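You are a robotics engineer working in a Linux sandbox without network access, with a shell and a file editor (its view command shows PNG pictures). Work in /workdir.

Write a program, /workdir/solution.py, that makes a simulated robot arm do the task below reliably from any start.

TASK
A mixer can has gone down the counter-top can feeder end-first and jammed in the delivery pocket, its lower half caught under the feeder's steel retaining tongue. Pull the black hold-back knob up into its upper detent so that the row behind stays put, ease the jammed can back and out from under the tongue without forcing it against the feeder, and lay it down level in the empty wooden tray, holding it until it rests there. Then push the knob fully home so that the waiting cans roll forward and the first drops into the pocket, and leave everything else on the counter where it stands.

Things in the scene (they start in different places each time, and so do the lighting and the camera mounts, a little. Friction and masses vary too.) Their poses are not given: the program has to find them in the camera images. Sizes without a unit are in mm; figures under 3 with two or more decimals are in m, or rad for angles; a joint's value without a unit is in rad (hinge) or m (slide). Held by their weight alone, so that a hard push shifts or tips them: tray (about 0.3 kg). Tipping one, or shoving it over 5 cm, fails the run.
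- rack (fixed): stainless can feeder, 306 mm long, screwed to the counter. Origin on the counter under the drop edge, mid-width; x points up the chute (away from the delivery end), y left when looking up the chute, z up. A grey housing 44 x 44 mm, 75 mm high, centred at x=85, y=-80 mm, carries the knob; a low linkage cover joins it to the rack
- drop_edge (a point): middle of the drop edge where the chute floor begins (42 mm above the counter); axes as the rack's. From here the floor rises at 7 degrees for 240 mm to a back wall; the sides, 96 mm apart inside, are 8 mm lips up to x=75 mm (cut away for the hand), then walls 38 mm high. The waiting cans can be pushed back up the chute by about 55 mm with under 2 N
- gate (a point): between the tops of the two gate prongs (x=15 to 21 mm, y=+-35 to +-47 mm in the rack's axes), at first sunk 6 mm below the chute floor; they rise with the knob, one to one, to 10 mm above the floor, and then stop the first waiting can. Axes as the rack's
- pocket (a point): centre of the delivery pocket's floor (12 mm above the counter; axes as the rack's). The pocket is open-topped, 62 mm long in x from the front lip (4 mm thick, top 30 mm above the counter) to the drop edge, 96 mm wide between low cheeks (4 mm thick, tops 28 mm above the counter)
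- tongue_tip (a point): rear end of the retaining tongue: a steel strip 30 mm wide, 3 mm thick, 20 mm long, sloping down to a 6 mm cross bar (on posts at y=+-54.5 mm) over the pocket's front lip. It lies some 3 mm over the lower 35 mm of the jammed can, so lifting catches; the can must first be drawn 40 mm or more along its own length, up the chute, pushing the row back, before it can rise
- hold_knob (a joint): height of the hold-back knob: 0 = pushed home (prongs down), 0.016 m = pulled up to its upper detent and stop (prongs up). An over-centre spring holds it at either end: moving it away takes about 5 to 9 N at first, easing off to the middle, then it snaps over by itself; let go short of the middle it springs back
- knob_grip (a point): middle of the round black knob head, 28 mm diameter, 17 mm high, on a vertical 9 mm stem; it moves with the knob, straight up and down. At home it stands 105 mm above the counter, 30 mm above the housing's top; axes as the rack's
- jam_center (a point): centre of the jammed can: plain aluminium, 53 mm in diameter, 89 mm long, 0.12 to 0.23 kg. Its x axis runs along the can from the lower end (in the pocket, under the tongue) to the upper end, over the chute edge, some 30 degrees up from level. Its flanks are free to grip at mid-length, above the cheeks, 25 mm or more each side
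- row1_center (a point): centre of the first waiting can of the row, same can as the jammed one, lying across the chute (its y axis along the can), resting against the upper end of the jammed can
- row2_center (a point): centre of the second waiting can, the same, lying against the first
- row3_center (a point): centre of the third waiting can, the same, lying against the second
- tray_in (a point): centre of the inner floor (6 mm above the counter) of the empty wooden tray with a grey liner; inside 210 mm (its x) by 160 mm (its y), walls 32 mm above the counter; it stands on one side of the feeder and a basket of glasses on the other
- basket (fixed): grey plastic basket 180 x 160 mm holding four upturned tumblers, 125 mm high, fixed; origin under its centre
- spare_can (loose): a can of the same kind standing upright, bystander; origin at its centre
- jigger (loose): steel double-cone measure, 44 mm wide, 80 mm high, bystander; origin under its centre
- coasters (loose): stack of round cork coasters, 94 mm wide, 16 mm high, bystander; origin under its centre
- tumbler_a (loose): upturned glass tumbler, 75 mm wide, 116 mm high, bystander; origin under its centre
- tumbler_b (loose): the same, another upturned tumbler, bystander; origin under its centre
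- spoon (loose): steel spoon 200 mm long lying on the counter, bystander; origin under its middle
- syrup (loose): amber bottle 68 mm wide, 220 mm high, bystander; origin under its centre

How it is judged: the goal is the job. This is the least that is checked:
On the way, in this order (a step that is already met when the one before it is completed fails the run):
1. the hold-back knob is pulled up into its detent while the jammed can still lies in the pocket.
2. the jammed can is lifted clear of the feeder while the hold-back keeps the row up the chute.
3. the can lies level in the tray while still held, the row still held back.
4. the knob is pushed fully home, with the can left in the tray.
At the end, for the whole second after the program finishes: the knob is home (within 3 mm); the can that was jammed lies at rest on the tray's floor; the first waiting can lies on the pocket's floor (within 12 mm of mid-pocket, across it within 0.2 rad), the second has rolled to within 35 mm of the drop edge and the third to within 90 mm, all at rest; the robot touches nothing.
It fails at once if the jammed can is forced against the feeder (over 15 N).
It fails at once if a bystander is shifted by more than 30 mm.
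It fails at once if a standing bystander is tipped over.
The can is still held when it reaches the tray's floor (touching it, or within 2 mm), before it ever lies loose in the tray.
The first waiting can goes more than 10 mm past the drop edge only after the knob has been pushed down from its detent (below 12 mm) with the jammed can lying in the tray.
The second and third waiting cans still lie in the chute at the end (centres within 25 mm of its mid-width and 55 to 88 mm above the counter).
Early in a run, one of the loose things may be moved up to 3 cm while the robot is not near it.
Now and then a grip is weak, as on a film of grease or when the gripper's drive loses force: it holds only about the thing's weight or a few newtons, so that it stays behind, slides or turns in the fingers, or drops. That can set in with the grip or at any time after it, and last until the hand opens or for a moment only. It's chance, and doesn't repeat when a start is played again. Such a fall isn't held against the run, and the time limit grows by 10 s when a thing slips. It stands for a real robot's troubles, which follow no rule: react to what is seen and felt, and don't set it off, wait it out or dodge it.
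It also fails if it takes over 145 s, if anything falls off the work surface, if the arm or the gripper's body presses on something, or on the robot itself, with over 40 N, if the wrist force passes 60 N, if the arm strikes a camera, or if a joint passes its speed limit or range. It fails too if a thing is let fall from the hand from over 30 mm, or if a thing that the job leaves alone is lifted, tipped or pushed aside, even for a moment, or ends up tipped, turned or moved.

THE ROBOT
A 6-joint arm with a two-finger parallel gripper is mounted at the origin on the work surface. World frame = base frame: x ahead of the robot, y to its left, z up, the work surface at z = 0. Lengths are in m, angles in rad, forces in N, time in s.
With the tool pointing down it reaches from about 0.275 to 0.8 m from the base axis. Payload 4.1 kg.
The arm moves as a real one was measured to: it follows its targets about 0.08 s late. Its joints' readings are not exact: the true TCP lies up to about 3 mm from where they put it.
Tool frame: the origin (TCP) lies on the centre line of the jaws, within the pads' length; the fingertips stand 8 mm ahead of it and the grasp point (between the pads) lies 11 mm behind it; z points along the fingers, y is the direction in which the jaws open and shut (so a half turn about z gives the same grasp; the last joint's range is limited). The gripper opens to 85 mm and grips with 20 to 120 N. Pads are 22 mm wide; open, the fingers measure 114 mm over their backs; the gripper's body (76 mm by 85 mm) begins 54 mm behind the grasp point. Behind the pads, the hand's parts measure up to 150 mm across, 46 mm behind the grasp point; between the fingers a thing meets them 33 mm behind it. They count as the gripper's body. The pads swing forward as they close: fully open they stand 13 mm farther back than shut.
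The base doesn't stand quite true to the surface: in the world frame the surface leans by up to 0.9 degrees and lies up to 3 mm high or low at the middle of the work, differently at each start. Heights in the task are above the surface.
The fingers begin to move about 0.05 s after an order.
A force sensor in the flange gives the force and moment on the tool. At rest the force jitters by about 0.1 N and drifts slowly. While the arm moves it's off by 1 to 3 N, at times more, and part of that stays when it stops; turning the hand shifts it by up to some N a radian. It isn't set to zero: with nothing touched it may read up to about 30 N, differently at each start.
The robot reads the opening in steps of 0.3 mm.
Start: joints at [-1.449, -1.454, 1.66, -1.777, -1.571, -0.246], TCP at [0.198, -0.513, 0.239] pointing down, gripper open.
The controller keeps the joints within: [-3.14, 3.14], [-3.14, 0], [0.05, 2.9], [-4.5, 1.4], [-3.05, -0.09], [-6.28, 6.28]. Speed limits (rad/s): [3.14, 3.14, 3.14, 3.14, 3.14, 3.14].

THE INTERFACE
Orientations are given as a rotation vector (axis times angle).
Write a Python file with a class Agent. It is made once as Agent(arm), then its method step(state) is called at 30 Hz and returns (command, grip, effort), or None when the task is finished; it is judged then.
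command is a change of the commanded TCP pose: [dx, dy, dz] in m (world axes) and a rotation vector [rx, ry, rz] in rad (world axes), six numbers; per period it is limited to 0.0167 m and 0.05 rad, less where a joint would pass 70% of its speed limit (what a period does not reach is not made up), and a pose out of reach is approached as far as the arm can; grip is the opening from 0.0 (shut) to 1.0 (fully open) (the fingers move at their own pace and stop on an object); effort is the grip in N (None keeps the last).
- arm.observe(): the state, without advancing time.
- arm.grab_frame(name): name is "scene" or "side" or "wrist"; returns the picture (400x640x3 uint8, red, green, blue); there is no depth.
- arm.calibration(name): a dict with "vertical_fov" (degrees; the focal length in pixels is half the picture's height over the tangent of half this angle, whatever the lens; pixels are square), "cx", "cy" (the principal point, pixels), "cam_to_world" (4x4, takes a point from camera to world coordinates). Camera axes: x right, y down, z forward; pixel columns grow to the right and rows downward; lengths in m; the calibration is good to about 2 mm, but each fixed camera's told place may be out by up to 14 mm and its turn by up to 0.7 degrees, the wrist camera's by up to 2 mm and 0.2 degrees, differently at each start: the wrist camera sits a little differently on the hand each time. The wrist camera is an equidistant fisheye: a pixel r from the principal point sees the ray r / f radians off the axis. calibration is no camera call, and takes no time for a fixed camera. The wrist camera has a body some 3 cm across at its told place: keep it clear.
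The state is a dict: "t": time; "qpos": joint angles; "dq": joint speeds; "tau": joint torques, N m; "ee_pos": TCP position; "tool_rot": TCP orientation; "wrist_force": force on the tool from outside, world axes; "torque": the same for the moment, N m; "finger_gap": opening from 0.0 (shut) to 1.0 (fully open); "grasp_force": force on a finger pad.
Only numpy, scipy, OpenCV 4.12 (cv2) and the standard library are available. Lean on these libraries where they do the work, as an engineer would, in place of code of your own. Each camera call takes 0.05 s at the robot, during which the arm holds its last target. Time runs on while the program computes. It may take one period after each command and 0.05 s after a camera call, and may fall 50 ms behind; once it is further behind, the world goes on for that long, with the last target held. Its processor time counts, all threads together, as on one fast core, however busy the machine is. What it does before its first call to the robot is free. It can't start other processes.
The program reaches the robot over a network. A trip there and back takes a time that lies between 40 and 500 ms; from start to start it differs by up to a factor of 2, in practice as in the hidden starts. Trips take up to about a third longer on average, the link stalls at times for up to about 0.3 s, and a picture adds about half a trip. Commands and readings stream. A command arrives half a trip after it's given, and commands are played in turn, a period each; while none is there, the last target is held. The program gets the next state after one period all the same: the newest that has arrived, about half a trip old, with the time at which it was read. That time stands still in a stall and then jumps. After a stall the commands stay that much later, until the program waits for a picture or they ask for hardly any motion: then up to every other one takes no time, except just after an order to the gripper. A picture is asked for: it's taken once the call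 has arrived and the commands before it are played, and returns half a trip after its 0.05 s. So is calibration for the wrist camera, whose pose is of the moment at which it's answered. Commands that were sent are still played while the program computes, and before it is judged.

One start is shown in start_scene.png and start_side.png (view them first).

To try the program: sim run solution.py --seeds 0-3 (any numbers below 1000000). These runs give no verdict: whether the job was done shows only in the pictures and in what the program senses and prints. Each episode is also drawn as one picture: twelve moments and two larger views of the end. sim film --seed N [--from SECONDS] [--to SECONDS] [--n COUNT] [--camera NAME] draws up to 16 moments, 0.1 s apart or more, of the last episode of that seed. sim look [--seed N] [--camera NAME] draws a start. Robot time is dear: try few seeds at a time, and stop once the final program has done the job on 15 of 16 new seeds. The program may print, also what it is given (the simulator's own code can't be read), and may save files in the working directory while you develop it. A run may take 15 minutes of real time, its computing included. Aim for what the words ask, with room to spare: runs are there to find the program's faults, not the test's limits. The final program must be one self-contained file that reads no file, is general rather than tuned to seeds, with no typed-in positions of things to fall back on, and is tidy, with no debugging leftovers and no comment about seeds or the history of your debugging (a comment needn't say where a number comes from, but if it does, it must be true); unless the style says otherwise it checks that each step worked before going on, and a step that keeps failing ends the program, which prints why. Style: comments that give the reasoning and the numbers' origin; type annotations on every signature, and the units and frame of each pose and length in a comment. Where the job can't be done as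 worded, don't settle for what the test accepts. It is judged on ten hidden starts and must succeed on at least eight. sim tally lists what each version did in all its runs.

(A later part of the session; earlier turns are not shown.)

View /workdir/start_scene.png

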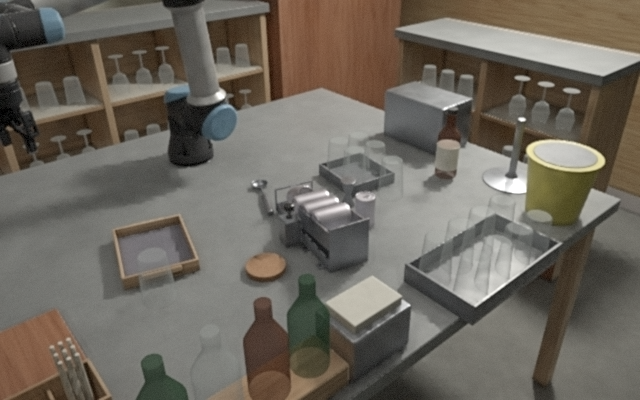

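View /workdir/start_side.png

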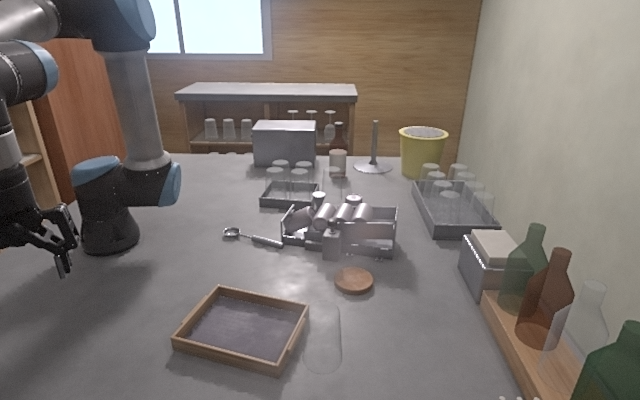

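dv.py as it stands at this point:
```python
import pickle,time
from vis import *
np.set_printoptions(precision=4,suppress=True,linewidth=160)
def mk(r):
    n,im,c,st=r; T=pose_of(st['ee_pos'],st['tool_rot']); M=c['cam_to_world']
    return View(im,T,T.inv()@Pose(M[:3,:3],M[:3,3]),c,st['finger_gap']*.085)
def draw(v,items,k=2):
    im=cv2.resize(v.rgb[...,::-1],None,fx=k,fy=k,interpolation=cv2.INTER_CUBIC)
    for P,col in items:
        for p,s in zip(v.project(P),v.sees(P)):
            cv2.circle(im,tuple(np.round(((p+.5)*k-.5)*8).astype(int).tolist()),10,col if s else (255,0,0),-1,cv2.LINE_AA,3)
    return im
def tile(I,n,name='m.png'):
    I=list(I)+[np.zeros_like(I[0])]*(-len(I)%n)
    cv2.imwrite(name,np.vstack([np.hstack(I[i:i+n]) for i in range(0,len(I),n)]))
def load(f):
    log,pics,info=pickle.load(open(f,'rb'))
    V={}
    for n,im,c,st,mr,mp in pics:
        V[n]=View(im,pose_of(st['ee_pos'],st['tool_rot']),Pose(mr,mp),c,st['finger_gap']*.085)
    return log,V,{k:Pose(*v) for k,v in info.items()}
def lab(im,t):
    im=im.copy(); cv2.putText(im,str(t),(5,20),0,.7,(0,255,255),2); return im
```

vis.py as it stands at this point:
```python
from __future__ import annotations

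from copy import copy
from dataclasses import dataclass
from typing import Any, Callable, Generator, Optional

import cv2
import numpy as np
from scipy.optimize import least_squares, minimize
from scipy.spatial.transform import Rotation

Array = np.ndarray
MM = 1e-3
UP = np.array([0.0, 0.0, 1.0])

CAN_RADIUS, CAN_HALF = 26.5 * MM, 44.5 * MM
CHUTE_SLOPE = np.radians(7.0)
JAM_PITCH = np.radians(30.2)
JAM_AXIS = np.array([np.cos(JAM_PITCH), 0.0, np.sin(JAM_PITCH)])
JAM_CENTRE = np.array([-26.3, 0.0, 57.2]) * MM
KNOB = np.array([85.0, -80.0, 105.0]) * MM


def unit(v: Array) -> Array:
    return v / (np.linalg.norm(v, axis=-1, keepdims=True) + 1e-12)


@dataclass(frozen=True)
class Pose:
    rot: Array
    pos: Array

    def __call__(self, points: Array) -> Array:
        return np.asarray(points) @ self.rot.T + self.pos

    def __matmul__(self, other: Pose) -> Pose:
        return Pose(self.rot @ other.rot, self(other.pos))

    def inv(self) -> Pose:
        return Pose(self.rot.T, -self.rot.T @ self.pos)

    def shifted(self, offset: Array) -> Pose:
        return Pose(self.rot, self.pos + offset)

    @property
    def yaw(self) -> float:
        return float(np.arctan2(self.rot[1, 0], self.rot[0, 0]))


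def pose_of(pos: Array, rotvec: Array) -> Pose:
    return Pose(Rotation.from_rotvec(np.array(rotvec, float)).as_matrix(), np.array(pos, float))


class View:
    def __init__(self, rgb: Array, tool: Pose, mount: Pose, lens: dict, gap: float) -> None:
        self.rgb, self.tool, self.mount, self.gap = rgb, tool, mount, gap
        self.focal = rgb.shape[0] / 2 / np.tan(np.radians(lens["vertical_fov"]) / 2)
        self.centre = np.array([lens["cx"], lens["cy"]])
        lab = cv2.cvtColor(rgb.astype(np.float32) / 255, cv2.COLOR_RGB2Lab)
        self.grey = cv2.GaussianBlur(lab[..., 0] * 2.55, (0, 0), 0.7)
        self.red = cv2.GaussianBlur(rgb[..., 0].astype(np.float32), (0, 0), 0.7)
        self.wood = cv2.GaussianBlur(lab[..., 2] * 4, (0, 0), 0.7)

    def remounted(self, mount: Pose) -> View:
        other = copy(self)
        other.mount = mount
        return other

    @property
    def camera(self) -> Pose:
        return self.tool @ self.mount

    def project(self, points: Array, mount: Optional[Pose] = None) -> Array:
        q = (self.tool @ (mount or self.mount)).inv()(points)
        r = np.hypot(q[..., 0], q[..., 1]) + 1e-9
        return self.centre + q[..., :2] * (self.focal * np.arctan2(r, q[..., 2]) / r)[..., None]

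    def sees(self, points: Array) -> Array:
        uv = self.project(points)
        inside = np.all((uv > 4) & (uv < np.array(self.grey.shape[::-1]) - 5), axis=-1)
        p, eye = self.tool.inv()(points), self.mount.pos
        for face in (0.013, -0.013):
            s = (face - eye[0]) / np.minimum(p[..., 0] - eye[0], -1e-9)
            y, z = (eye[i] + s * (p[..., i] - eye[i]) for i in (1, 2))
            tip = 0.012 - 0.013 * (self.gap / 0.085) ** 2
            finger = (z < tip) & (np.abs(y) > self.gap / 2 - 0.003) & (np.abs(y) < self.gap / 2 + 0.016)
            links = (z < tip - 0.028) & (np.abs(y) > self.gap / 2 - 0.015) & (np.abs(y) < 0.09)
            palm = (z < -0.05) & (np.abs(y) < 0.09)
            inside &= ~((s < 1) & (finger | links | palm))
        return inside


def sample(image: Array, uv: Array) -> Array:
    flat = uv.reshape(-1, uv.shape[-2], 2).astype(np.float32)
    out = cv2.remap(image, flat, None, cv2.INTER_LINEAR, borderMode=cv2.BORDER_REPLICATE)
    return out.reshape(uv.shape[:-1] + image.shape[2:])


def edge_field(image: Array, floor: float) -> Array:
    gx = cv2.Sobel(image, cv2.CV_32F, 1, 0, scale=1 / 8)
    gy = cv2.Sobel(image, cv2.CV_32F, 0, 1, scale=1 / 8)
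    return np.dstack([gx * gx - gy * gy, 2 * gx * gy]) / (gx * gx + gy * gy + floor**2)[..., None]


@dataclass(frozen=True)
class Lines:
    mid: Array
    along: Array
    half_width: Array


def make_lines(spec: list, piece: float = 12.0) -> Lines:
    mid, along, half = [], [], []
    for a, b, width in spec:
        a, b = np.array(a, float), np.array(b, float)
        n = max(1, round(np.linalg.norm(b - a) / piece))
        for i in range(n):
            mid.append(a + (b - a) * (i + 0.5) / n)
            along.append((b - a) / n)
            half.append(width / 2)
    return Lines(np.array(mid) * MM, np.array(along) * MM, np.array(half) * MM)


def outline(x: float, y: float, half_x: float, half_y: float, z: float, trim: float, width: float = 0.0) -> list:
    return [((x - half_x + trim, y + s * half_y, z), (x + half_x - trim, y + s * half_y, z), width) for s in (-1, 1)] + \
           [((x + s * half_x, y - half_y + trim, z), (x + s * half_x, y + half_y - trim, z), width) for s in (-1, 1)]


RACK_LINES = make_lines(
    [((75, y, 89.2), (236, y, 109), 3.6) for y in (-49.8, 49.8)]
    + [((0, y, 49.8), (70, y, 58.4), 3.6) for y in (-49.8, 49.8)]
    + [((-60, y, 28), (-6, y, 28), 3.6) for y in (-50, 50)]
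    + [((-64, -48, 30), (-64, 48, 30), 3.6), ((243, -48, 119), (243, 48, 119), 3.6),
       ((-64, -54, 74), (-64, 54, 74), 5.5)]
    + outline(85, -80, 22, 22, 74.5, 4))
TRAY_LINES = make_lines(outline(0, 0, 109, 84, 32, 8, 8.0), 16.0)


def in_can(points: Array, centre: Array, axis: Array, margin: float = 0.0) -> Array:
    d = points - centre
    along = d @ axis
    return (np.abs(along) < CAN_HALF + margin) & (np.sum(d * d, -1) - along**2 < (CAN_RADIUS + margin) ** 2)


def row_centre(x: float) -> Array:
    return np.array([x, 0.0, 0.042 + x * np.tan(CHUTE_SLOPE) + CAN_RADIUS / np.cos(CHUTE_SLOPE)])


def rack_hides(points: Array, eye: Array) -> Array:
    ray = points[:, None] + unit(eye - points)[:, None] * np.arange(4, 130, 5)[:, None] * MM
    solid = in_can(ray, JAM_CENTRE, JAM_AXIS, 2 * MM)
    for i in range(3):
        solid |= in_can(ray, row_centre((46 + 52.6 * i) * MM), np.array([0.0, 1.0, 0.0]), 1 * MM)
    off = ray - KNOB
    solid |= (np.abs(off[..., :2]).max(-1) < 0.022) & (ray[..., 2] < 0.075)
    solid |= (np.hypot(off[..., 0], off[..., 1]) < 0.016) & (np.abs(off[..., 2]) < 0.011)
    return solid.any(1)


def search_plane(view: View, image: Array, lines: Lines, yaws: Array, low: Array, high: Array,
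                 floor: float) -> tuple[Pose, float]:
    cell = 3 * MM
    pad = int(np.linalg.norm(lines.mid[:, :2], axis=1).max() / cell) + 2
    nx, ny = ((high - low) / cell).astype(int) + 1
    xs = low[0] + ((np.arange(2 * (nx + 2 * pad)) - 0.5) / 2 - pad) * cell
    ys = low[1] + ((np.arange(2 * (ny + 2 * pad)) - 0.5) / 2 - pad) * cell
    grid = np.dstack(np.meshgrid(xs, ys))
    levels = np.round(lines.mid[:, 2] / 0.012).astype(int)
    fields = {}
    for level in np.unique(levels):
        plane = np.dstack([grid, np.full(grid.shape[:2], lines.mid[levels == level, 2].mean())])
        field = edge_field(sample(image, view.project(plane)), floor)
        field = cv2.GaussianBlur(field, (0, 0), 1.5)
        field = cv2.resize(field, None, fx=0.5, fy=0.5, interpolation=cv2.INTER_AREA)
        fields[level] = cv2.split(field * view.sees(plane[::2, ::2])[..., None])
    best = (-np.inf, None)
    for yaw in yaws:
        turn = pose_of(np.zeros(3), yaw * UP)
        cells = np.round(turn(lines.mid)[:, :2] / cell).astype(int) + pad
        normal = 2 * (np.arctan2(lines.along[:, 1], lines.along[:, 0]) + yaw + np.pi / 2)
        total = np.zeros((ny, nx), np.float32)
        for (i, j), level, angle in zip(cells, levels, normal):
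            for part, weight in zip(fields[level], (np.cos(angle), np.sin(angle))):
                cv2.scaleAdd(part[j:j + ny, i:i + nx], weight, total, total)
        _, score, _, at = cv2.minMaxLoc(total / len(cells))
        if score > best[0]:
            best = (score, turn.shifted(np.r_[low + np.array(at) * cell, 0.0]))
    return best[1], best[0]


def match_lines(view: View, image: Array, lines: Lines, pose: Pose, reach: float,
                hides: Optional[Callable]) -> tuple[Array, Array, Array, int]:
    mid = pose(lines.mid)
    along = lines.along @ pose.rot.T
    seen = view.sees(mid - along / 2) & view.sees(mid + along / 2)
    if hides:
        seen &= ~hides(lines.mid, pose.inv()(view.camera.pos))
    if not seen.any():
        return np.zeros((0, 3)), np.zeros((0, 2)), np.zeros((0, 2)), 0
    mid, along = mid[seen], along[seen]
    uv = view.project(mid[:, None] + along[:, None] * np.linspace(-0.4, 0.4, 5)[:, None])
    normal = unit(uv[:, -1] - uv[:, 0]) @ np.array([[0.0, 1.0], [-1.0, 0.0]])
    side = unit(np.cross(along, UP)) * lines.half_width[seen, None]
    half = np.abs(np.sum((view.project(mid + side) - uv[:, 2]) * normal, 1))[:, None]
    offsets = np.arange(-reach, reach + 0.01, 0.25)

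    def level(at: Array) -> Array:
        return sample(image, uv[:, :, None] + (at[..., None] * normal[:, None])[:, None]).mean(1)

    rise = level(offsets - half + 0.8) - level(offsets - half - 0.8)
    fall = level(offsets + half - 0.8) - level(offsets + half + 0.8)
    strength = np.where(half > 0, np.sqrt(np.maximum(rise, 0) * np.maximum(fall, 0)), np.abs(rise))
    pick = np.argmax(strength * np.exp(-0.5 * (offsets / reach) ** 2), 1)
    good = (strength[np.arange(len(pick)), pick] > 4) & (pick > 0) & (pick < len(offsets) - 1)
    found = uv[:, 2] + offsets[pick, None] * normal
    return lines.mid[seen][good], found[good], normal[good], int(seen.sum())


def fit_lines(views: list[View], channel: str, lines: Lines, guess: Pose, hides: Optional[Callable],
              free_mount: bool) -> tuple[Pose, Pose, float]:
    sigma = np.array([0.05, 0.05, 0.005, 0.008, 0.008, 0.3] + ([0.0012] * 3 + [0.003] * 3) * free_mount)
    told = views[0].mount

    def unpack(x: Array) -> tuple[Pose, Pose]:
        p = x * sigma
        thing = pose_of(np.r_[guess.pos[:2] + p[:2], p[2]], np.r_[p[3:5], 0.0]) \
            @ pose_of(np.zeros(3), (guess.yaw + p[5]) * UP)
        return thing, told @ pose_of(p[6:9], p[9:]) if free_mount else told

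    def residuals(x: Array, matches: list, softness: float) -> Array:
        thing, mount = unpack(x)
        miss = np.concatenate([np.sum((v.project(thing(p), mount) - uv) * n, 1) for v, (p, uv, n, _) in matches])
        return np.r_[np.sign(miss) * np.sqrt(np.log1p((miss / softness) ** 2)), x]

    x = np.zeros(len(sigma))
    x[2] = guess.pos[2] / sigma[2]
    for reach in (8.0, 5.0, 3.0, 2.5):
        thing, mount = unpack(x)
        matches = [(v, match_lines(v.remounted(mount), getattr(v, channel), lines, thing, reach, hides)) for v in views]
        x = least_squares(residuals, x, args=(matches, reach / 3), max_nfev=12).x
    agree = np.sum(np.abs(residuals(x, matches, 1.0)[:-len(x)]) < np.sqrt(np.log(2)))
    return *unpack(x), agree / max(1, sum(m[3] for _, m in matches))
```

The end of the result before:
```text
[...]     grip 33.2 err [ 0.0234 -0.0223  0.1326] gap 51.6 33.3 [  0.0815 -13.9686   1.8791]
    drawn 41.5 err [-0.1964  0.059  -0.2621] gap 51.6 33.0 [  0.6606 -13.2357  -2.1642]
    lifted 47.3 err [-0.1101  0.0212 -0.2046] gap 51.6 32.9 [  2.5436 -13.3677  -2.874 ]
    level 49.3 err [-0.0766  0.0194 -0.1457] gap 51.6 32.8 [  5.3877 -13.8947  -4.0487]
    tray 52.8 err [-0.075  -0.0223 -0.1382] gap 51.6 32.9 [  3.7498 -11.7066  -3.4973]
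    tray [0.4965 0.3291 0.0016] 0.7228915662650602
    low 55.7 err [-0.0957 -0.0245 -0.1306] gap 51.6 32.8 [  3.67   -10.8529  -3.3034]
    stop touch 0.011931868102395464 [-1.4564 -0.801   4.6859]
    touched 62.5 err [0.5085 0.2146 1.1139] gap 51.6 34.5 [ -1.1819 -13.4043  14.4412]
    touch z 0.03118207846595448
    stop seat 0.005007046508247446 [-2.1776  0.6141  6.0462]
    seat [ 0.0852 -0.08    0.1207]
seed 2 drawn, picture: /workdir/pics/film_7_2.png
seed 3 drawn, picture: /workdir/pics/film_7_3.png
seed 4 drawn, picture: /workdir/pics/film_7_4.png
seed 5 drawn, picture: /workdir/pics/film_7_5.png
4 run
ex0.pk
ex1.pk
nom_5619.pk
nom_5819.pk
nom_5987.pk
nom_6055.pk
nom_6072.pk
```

```bash
cd /workdir; python3 -c "
from dv import *
T=[]
for f in (5619,6055,6072,5987):
  log,V,I=load('d/nom_%d.pk'%f)
  T+=[lab(V[n].rgb[...,::-1][40:,100:540],n) for n in ('grip','drawn','lifted','tray','touched')]
  print(f)
  for i,(tag,st,p,r) in enumerate(log):
    if tag in('ggrip','draw',) and i%12==0 and f in (5619,6072,6055): print(tag,round(st['t'],2),(I['rack'].inv()(st['ee_pos'])*1e3).round(1),(st['wrist_force']@I['rack'].rot).round(1),st['torque'].round(3),round(st['grasp_force']),round(st['finger_gap']*85,1))
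tile(T,5)
"
```

View /workdir/m.png

```text
5619
ggrip 31.19 [-23.1  -0.   55.6] [ -3.6  -3.8 -13.3] [-0.222  0.743  0.068] 0 85.1
ggrip 31.58 [-23.1   0.   55.6] [ -3.5  -3.9 -13.3] [-0.235  0.747  0.065] 0 85.1
ggrip 32.59 [-23.   -0.   55.7] [ -6.4  -3.5 -10.4] [-0.142  1.007  0.1  ] 34 51.6
draw 33.82 [-23.   -0.   55.7] [ -6.3  -3.5 -10.7] [-0.153  0.999  0.116] 34 51.6
draw 34.29 [-22.6  -0.   56. ] [ -5.7  -4.  -13.5] [-0.309  1.302  0.039] 34 51.6
draw 34.69 [-21.7   0.   56.7] [ -4.8  -3.8 -14.8] [-0.262  1.19   0.06 ] 33 51.6
draw 35.0 [-21.3   0.   57. ] [ -5.7  -4.  -14.5] [-0.269  1.272  0.06 ] 33 51.6
draw 35.49 [-20.3   0.   57.8] [ -5.2  -3.8 -14.9] [-0.278  1.349  0.068] 33 51.6
draw 35.87 [-20.    0.   58.1] [ -4.9  -3.7 -15.3] [-0.263  1.337  0.064] 32 51.6
draw 36.23 [-18.9   0.   59. ] [ -4.5  -3.8 -15.2] [-0.274  1.135  0.052] 32 51.6
draw 36.69 [-18.7   0.   59.1] [ -6.   -3.7 -15. ] [-0.252  1.377  0.081] 32 51.6
draw 36.98 [-16.6   0.   60.5] [ -5.8  -3.6 -14.7] [-0.243  1.33   0.059] 32 51.6
draw 37.46 [-13.1   0.   62.6] [ -5.5  -3.6 -14.4] [-0.217  1.239  0.099] 32 51.6
draw 37.89 [-10.4   0.1  64.2] [ -5.2  -3.9 -14.2] [-0.213  1.136  0.091] 32 51.6
draw 38.29 [-7.9  0.  65.7] [ -6.4  -3.6 -14.9] [-0.192  1.398  0.107] 32 51.6
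draw 38.52 [-6.6  0.1 66.5] [ -6.2  -3.6 -15.1] [-0.207  1.409  0.089] 32 51.6
draw 39.02 [-2.3  0.1 69. ] [ -6.1  -3.5 -14.8] [-0.209  1.441  0.109] 31 51.6
draw 39.46 [-0.5  0.1 70.1] [ -5.8  -3.8 -15.4] [-0.189  1.461  0.087] 31 51.6
draw 39.79 [ 2.9  0.1 72.1] [ -5.9  -3.3 -14.9] [-0.185  1.426  0.111] 31 51.6
draw 40.28 [ 4.8  0.1 73.3] [ -5.6  -3.6 -15.4] [-0.19   1.372  0.093] 31 51.6
draw 40.66 [ 8.2  0.1 75.3] [ -5.9  -3.2 -15.6] [-0.203  1.408  0.108] 31 51.4
draw 41.09 [10.8  0.  76.8] [ -5.9  -3.6 -16.1] [-0.266  1.533  0.061] 31 51.4
6055
ggrip 31.97 [-23.1   0.   55.6] [ 3.5 -2.8  0.7] [-0.232  0.752 -0.007] 0 85.1
ggrip 33.02 [-23.   -0.2  55.8] [ 1.2 -3.3  3.5] [-0.46   0.905 -0.125] 34 51.6
draw 34.36 [-23.   -0.2  55.8] [ 1.2 -3.7  3.5] [-0.477  0.896 -0.093] 34 51.6
draw 34.73 [-23.   -0.2  55.8] [ 0.8 -3.5  3.1] [-0.46   0.888 -0.12 ] 34 51.6
draw 35.08 [-22.3  -0.1  56.2] [-1.1 -3.   0.7] [-0.483  1.65  -0.011] 34 51.6
draw 35.58 [-21.7   0.   56.6] [-0.4 -2.8  0.3] [-0.423  1.583  0.013] 34 51.6
draw 35.98 [-20.6   0.   57.5] [ 1.7 -2.9 -1. ] [-0.395  1.412  0.005] 34 51.6
draw 36.38 [-20.5   0.1  57.6] [ 1.4 -2.7 -1.6] [-0.406  1.494 -0.002] 34 51.6
draw 36.78 [-19.5   0.1  58.4] [ 2.1 -3.  -2.1] [-0.37   1.361 -0.001] 34 51.6
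draw 37.01 [-19.4   0.1  58.5] [ 2.  -2.9 -2.1] [-0.376  1.425  0.021] 34 51.6
draw 37.59 [-16.8   0.1  60.2] [ 2.3 -3.1 -2.3] [-0.372  1.391  0.009] 33 51.6
draw 37.99 [-13.4   0.1  62.2] [ 2.4 -2.9 -1.7] [-0.348  1.34  -0.007] 33 51.6
draw 38.36 [-10.7   0.1  63.9] [ 1.8 -2.9 -2.2] [-0.373  1.388  0.005] 33 51.6
draw 38.75 [-7.5  0.1 65.8] [ 2.1 -2.7 -2.5] [-0.373  1.386  0.009] 33 51.6
draw 39.17 [-4.8  0.1 67.4] [ 2.2 -3.2 -1.7] [-0.356  1.366  0.001] 33 51.6
draw 39.58 [-2.1  0.1 69. ] [ 2.  -2.8 -1.6] [-0.379  1.366  0.004] 33 51.6
draw 39.98 [ 1.   0.1 70.9] [ 2.1 -3.1 -1.8] [-0.364  1.354 -0.001] 33 51.6
draw 40.29 [ 2.9  0.1 72.1] [ 1.9 -2.8 -1.8] [-0.361  1.343  0.004] 33 51.6
draw 40.73 [ 6.2  0.  74. ] [ 1.5 -2.9 -1.9] [-0.381  1.342  0.001] 33 51.6
draw 41.16 [ 8.6  0.  75.4] [ 1.8 -3.2 -1.5] [-0.348  1.328  0.013] 34 51.6
draw 41.41 [10.   0.  76.3] [ 2.1 -3.  -1.5] [-0.342  1.274  0.015] 34 51.6
6072
ggrip 27.58 [-23.1   0.   55.6] [-9.6  2.5 -2.9] [0.23  1.066 0.126] 0 85.1
ggrip 27.98 [-23.1   0.   55.6] [-9.7  2.5 -3.4] [0.257 1.061 0.13 ] 0 85.1
ggrip 28.83 [-23.1  -0.   55.6] [-9.8  1.9 -2.8] [0.238 1.109 0.089] 7 52.4
draw 29.89 [-23.1   0.   55.6] [-10.    1.7  -2.9] [0.247 1.1   0.127] 7 52.4
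draw 30.27 [-21.7   0.   56.7] [-10.2   2.6  -4.2] [0.307 1.213 0.127] 7 52.4
draw 30.68 [-20.8   0.   57.4] [-10.5   2.6  -4.3] [0.31  1.24  0.145] 7 52.4
draw 31.03 [-20.    0.   58.1] [-10.5   2.3  -4.5] [0.306 1.241 0.126] 7 52.4
draw 31.48 [-18.6   0.   59.3] [-10.2   2.1  -4.4] [0.294 1.23  0.116] 7 52.4
draw 31.89 [-15.7   0.   61. ] [-10.4   2.2  -4.6] [0.315 1.214 0.146] 7 52.4
draw 32.26 [-12.5   0.   63. ] [-10.7   2.2  -4.5] [0.327 1.233 0.15 ] 7 52.4
draw 32.68 [-8.1  0.  65.6] [-10.3   2.4  -4.6] [0.337 1.236 0.136] 7 52.4
draw 33.06 [-4.3  0.  67.9] [-10.5   2.3  -4.6] [0.344 1.241 0.14 ] 7 52.4
draw 33.43 [-0.5  0.  70.2] [-10.3   2.5  -4.7] [0.359 1.224 0.156] 7 52.4
draw 33.84 [ 3.7  0.  72.7] [-10.1   2.7  -4.5] [0.351 1.233 0.146] 7 52.4
draw 34.29 [ 6.8  0.  74.6] [-11.    2.5  -4. ] [0.342 1.251 0.133] 7 52.4
draw 34.69 [ 9.4  0.  75.9] [-13.6   2.2  -5. ] [0.457 2.11  0.101] 36 51.4
5987
```

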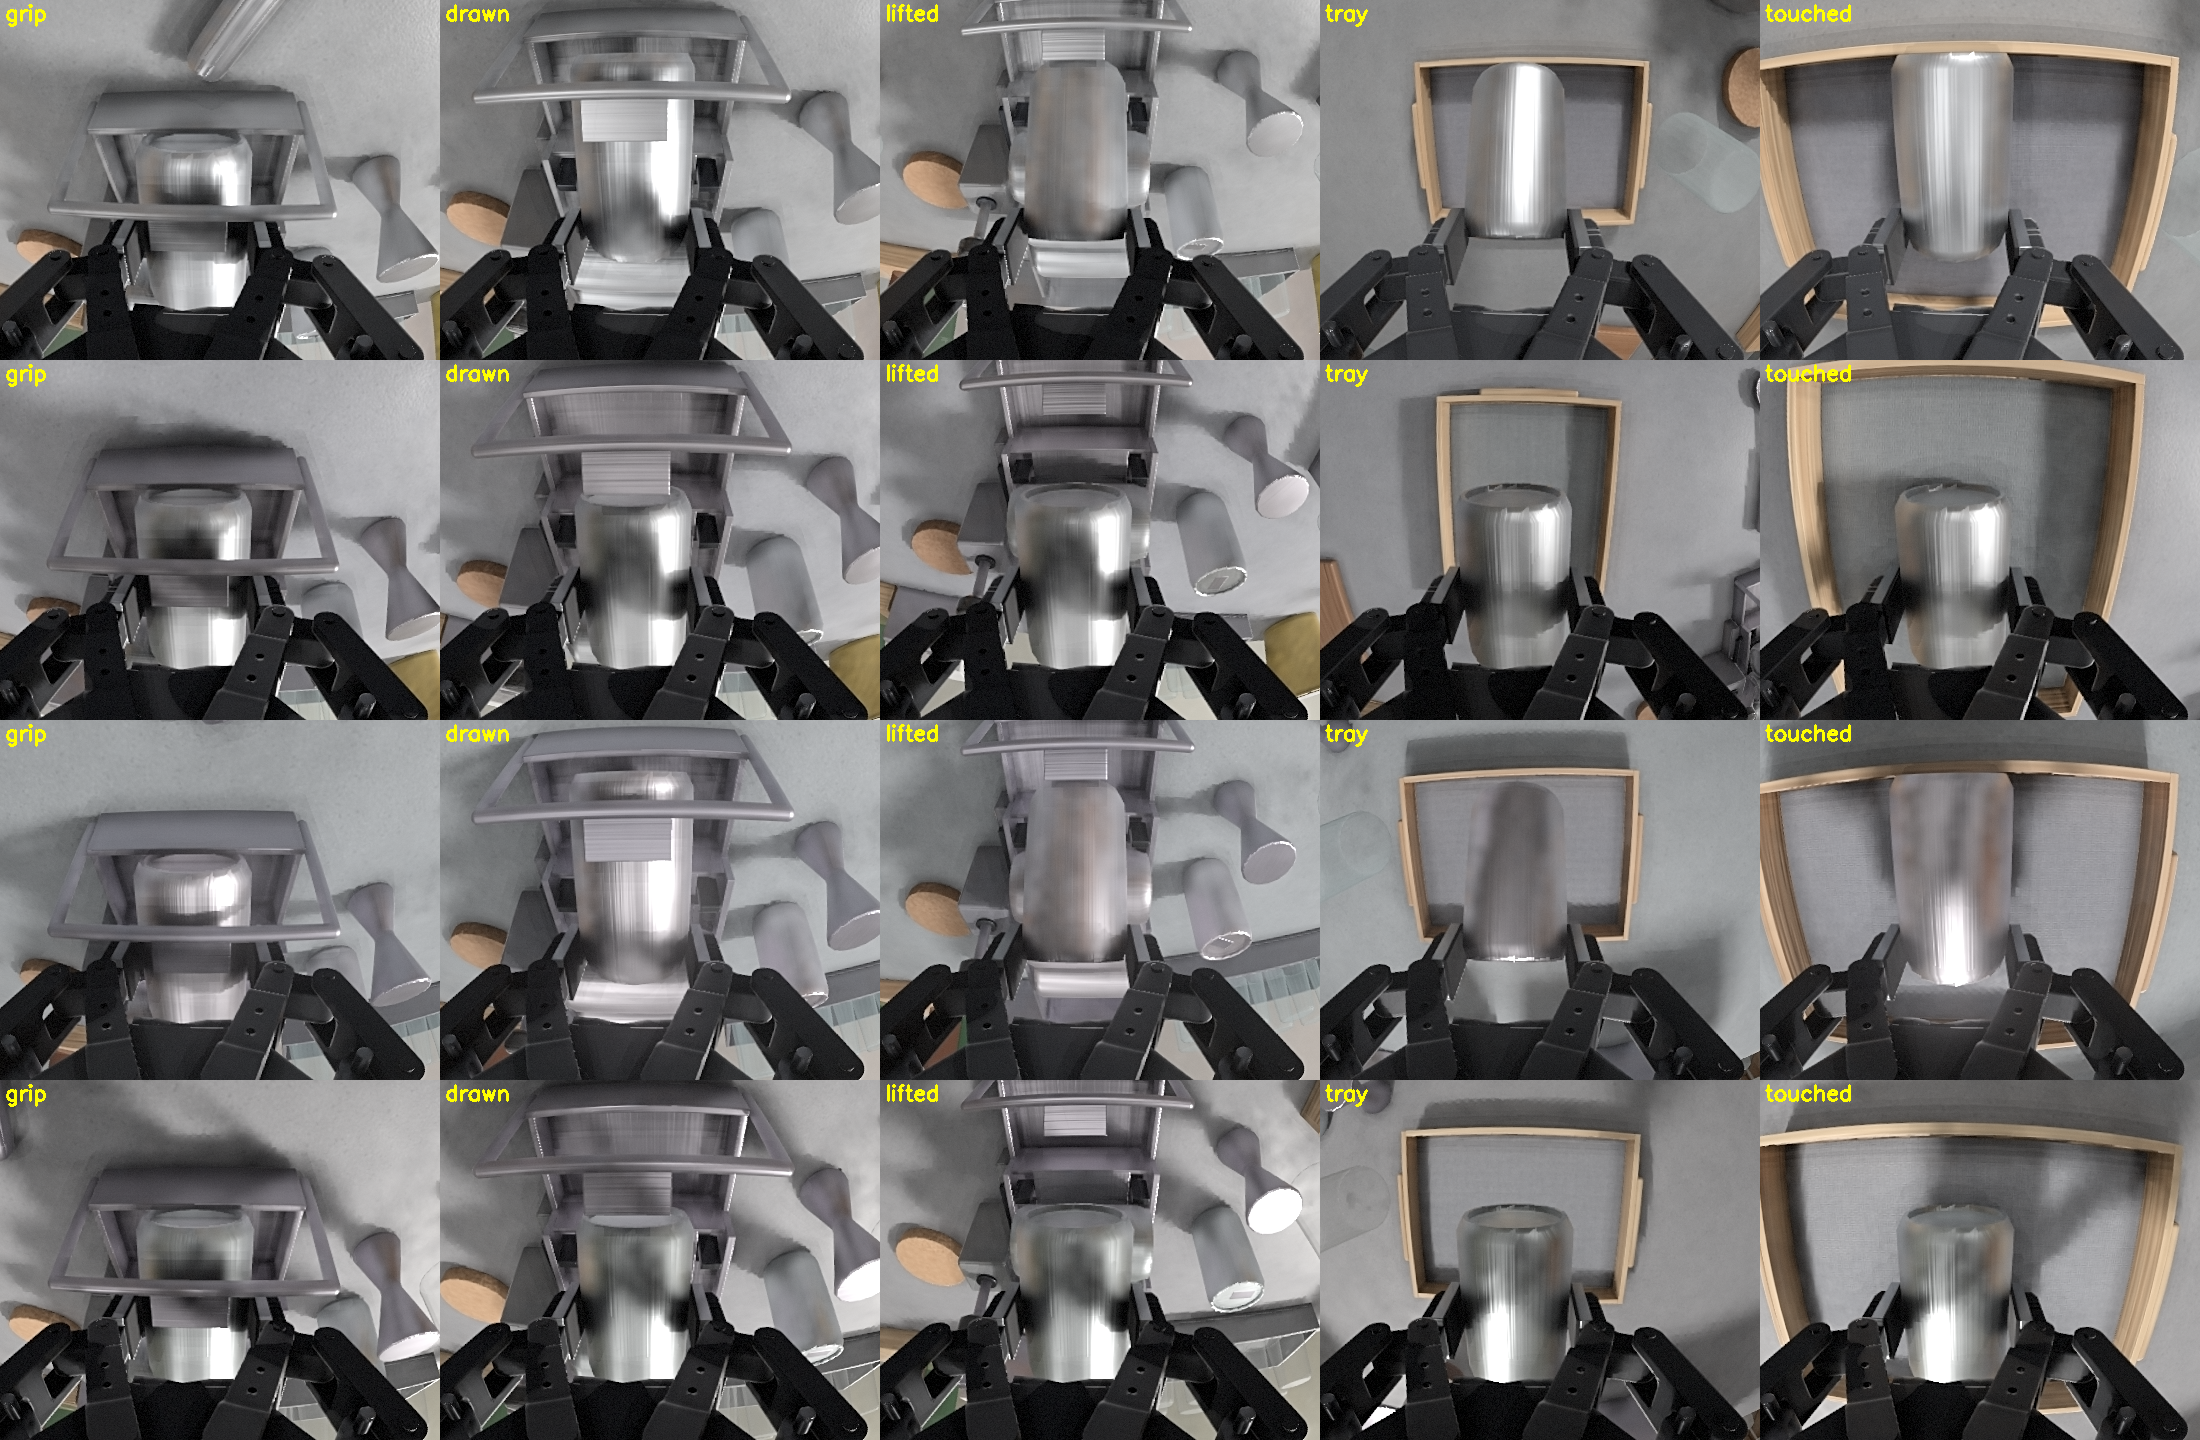

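```bash
cd /workdir; python3 - <<'E'
s=open('vis.py').read()
s=s.replace("        self.wood = cv2.GaussianBlur(lab[..., 2] * 4, (0, 0), 0.7)\n","""        self.wood = cv2.GaussianBlur(lab[..., 2] * 4, (0, 0), 0.7)
        sharp = edge_field(cv2.GaussianBlur(lab * np.float32([2.55, 4, 4]), (0, 0), 0.9), 2.5)
        self.edges = {0: sharp, 1: cv2.GaussianBlur(sharp, (0, 0), 2.0)}
""")
s=s.replace("""    return np.dstack([gx * gx - gy * gy, 2 * gx * gy]) / (gx * gx + gy * gy + floor**2)[..., None]""",
"""    xx, yy, xy = (np.atleast_3d(a * b).sum(2) for a, b in ((gx, gx), (gy, gy), (gx, gy)))
    return np.dstack([xx - yy, 2 * xy]) / (xx + yy + floor**2)[..., None]""")
s+='''

@dataclass(frozen=True)
class Drum:
    radius: float
    half: float
    rim: float
    shoulder: float


CAN = Drum(CAN_RADIUS, CAN_HALF, 23.0 * MM, 38.5 * MM)
KNOB_HEAD = Drum(14 * MM, 8 * MM, 11.5 * MM, 5 * MM)


def drum_outline(shape: Drum, centres: Array, axes: Array, eye: Array) -> tuple[Array, Array, Array]:
    c, a = centres[:, None], axes[:, None]
    height = np.sum((eye - c) * a, -1, keepdims=True)
    out = eye - c - height * a
    distance = np.linalg.norm(out, axis=-1, keepdims=True)
    u = unit(out)
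    v = np.cross(a, u)
    cos = np.minimum(shape.radius / distance, 1.0)
    points, tangents, shown = [], [], []
    stations = np.linspace(-0.92, 0.92, 8)[:, None] * shape.shoulder
    for side in (-1, 1):
        points.append(c + stations * a + shape.radius * (cos * u + side * np.sqrt(1 - cos**2) * v))
        tangents.append(np.broadcast_to(a, points[-1].shape))
        shown.append(np.ones(points[-1].shape[:2], bool))
    for end in (-1, 1):
        facing = end * height > shape.half
        for sense in (-1, 1):
            angle = np.linspace(-1.05, 1.05, 7)[:, None]
            radial = sense * np.cos(angle) * u + np.sin(angle) * v
            steep = (sense > 0) & ((shape.shoulder - end * height) * (shape.radius - shape.rim)
                                   > (distance - shape.radius) * (shape.half - shape.shoulder))
            points.append(c + np.where(steep, end * shape.shoulder * a + shape.radius * radial,
                                       end * shape.half * a + shape.rim * radial))
            tangents.append(np.cross(a, radial))
            shown.append(np.broadcast_to((facing | (sense > 0))[..., 0], points[-1].shape[:2]))
    return np.concatenate(points, 1), np.concatenate(tangents, 1), np.concatenate(shown, 1)


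def drum_evidence(views: list[View], shape: Drum, centres: Array, axes: Array, coarse: int = 0) -> Array:
    total, count = 0.0, 0.0
    for view in views:
        points, tangents, shown = drum_outline(shape, centres, axes, view.camera.pos)
        shown = shown & view.sees(points)
        uv = view.project(points)
        t = unit(view.project(points + tangents * MM) - uv)
        field = sample(view.edges[coarse], uv)
        agree = field[..., 0] * (t[..., 1] ** 2 - t[..., 0] ** 2) - field[..., 1] * 2 * t[..., 0] * t[..., 1]
        total = total + (agree * shown).sum(1)
        count = count + shown.sum(1)
    return total / np.sqrt(np.maximum(count, 20 * len(views)) * 37 * len(views))


def best_fit(score: Callable, seeds: Array, step: Array, keep: int = 12) -> tuple[Array, float]:
    values = np.concatenate([score(part, 1) for part in np.array_split(seeds, len(seeds) // 4000 + 1)])
    chosen = []
    for _ in range(min(keep, len(seeds))):
        chosen.append(seeds[np.argmax(values)])
        values[np.all(np.abs(seeds - chosen[-1]) <= 1.5 * step, 1)] = -np.inf
    best = np.array(chosen)
    random = np.random.default_rng(0)
    for spread, coarse in ((0.8, 1), (0.5, 1), (0.5, 0), (0.3, 0), (0.2, 0), (0.1, 0)):
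        tries = best[:, None] + random.normal(size=(len(best), 40, len(step))) * step * spread
        tries[:, 0] = best
        values = score(tries.reshape(-1, len(step)), coarse).reshape(len(best), -1)
        best = tries[np.arange(len(best)), values.argmax(1)]
    winner = values.max(1).argmax()
    return best[winner], float(values.max())


def grid(*ranges: Array) -> Array:
    return np.stack(np.meshgrid(*ranges, indexing="ij"), -1).reshape(-1, len(ranges))


def held_pose(p: Array) -> tuple[Array, Array]:
    axes = np.stack([np.cos(p[:, 2]), 0 * p[:, 2], np.sin(p[:, 2])], 1)
    across = np.stack([-axes[:, 2], 0 * p[:, 2], axes[:, 0]], 1)
    return p[:, :1] * axes + p[:, 1:2] * across + p[:, 3:4] * [0, 1, 0], axes
'''
open('vis.py','w').write(s)
E
cat > t2.py <<'E'
from dv import *
T=[]
for f in (5819,5619,6055,6072,5987):
  log,V,I=load('d/nom_%d.pk'%f)
  for n in ('grip','drawn','lifted','tray','touched'):
    v=V[n]; t=time.time()
    def sc(p,co):
        c,a=held_pose(p); return drum_evidence([v],CAN,v.tool(c),a@v.tool.rot.T,co)-.02*(p[:,3]/.002)**2
    p,s=best_fit(sc,grid(np.arange(-.045,.05,.003),np.arange(-.012,.009,.004),np.arange(-.6,.9,.08),[0]),np.array([.003,.004,.08,.001]))
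    c,a=held_pose(p[None]); P,_,sh=drum_outline(CAN,v.tool(c),a@v.tool.rot.T,v.camera.pos)
    print(f,n,(p*[1e3,1e3,57.3,1e3]).round(1),round(s,2),round(time.time()-t,2))
    T.append(lab(draw(v,[(P[sh],(0,0,255))],1.5)[80:,300:700],n))
tile(T,5)
E
python3 t2.py
```

View /workdir/m.png

```text
5819 grip [  4.  -11.5  12.4  -0.6] 0.63 0.15
5819 drawn [21.4 -4.   4.8 -0.8] 0.71 0.15
5819 lifted [37.6 -4.2 33.4 -0.6] 0.71 0.15
5819 tray [37.8 -0.6 36.  -0.4] 0.63 0.15
5819 touched [40.5 -1.1 -2.6 -0.2] 0.68 0.13
5619 grip [ 5.3 -6.6 11.7  0.2] 0.64 0.13
5619 drawn [22.6 -1.9 -0.4  0.1] 0.76 0.13
5619 lifted [38.  -2.7 33.2  0.5] 0.7 0.13
5619 tray [37.8  1.  33.3 -0.2] 0.71 0.13
5619 touched [41.   2.9 -2.3 -0.3] 0.76 0.13
6055 grip [ 6.5 -5.5 11.1 -0.1] 0.67 0.13
6055 drawn [25.7 -1.2  3.9 -0.2] 0.62 0.13
6055 lifted [ 6.4 -4.9 10.2  0.3] 0.6 0.13
6055 tray [49.3  8.6 -6.4 -1.6] 0.68 0.13
6055 touched [ 2.4  3.7  0.1 -1.1] 0.57 0.13
6072 grip [ 4.1 -7.4 12.3 -0.6] 0.66 0.14
6072 drawn [21.9 -2.7  1.8 -0.4] 0.77 0.13
6072 lifted [52.1 -6.8 -7.7  0.8] 0.65 0.13
6072 tray [36.5  1.2 33.4 -0.5] 0.58 0.13
6072 touched [38.7 -1.8 -1.8 -0.2] 0.79 0.14
5987 grip [ 4.8 -9.1 11.5  0.5] 0.59 0.14
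5987 drawn [-1.6 -2.4  7.4 -0.2] 0.57 0.13
5987 lifted [  5.2 -11.3  11.1  -0.6] 0.62 0.14
5987 tray [ 1.6 -2.3  0.7  0.3] 0.56 0.15
5987 touched [ 1.7 -2.6  0.7 -0.2] 0.58 0.13
```

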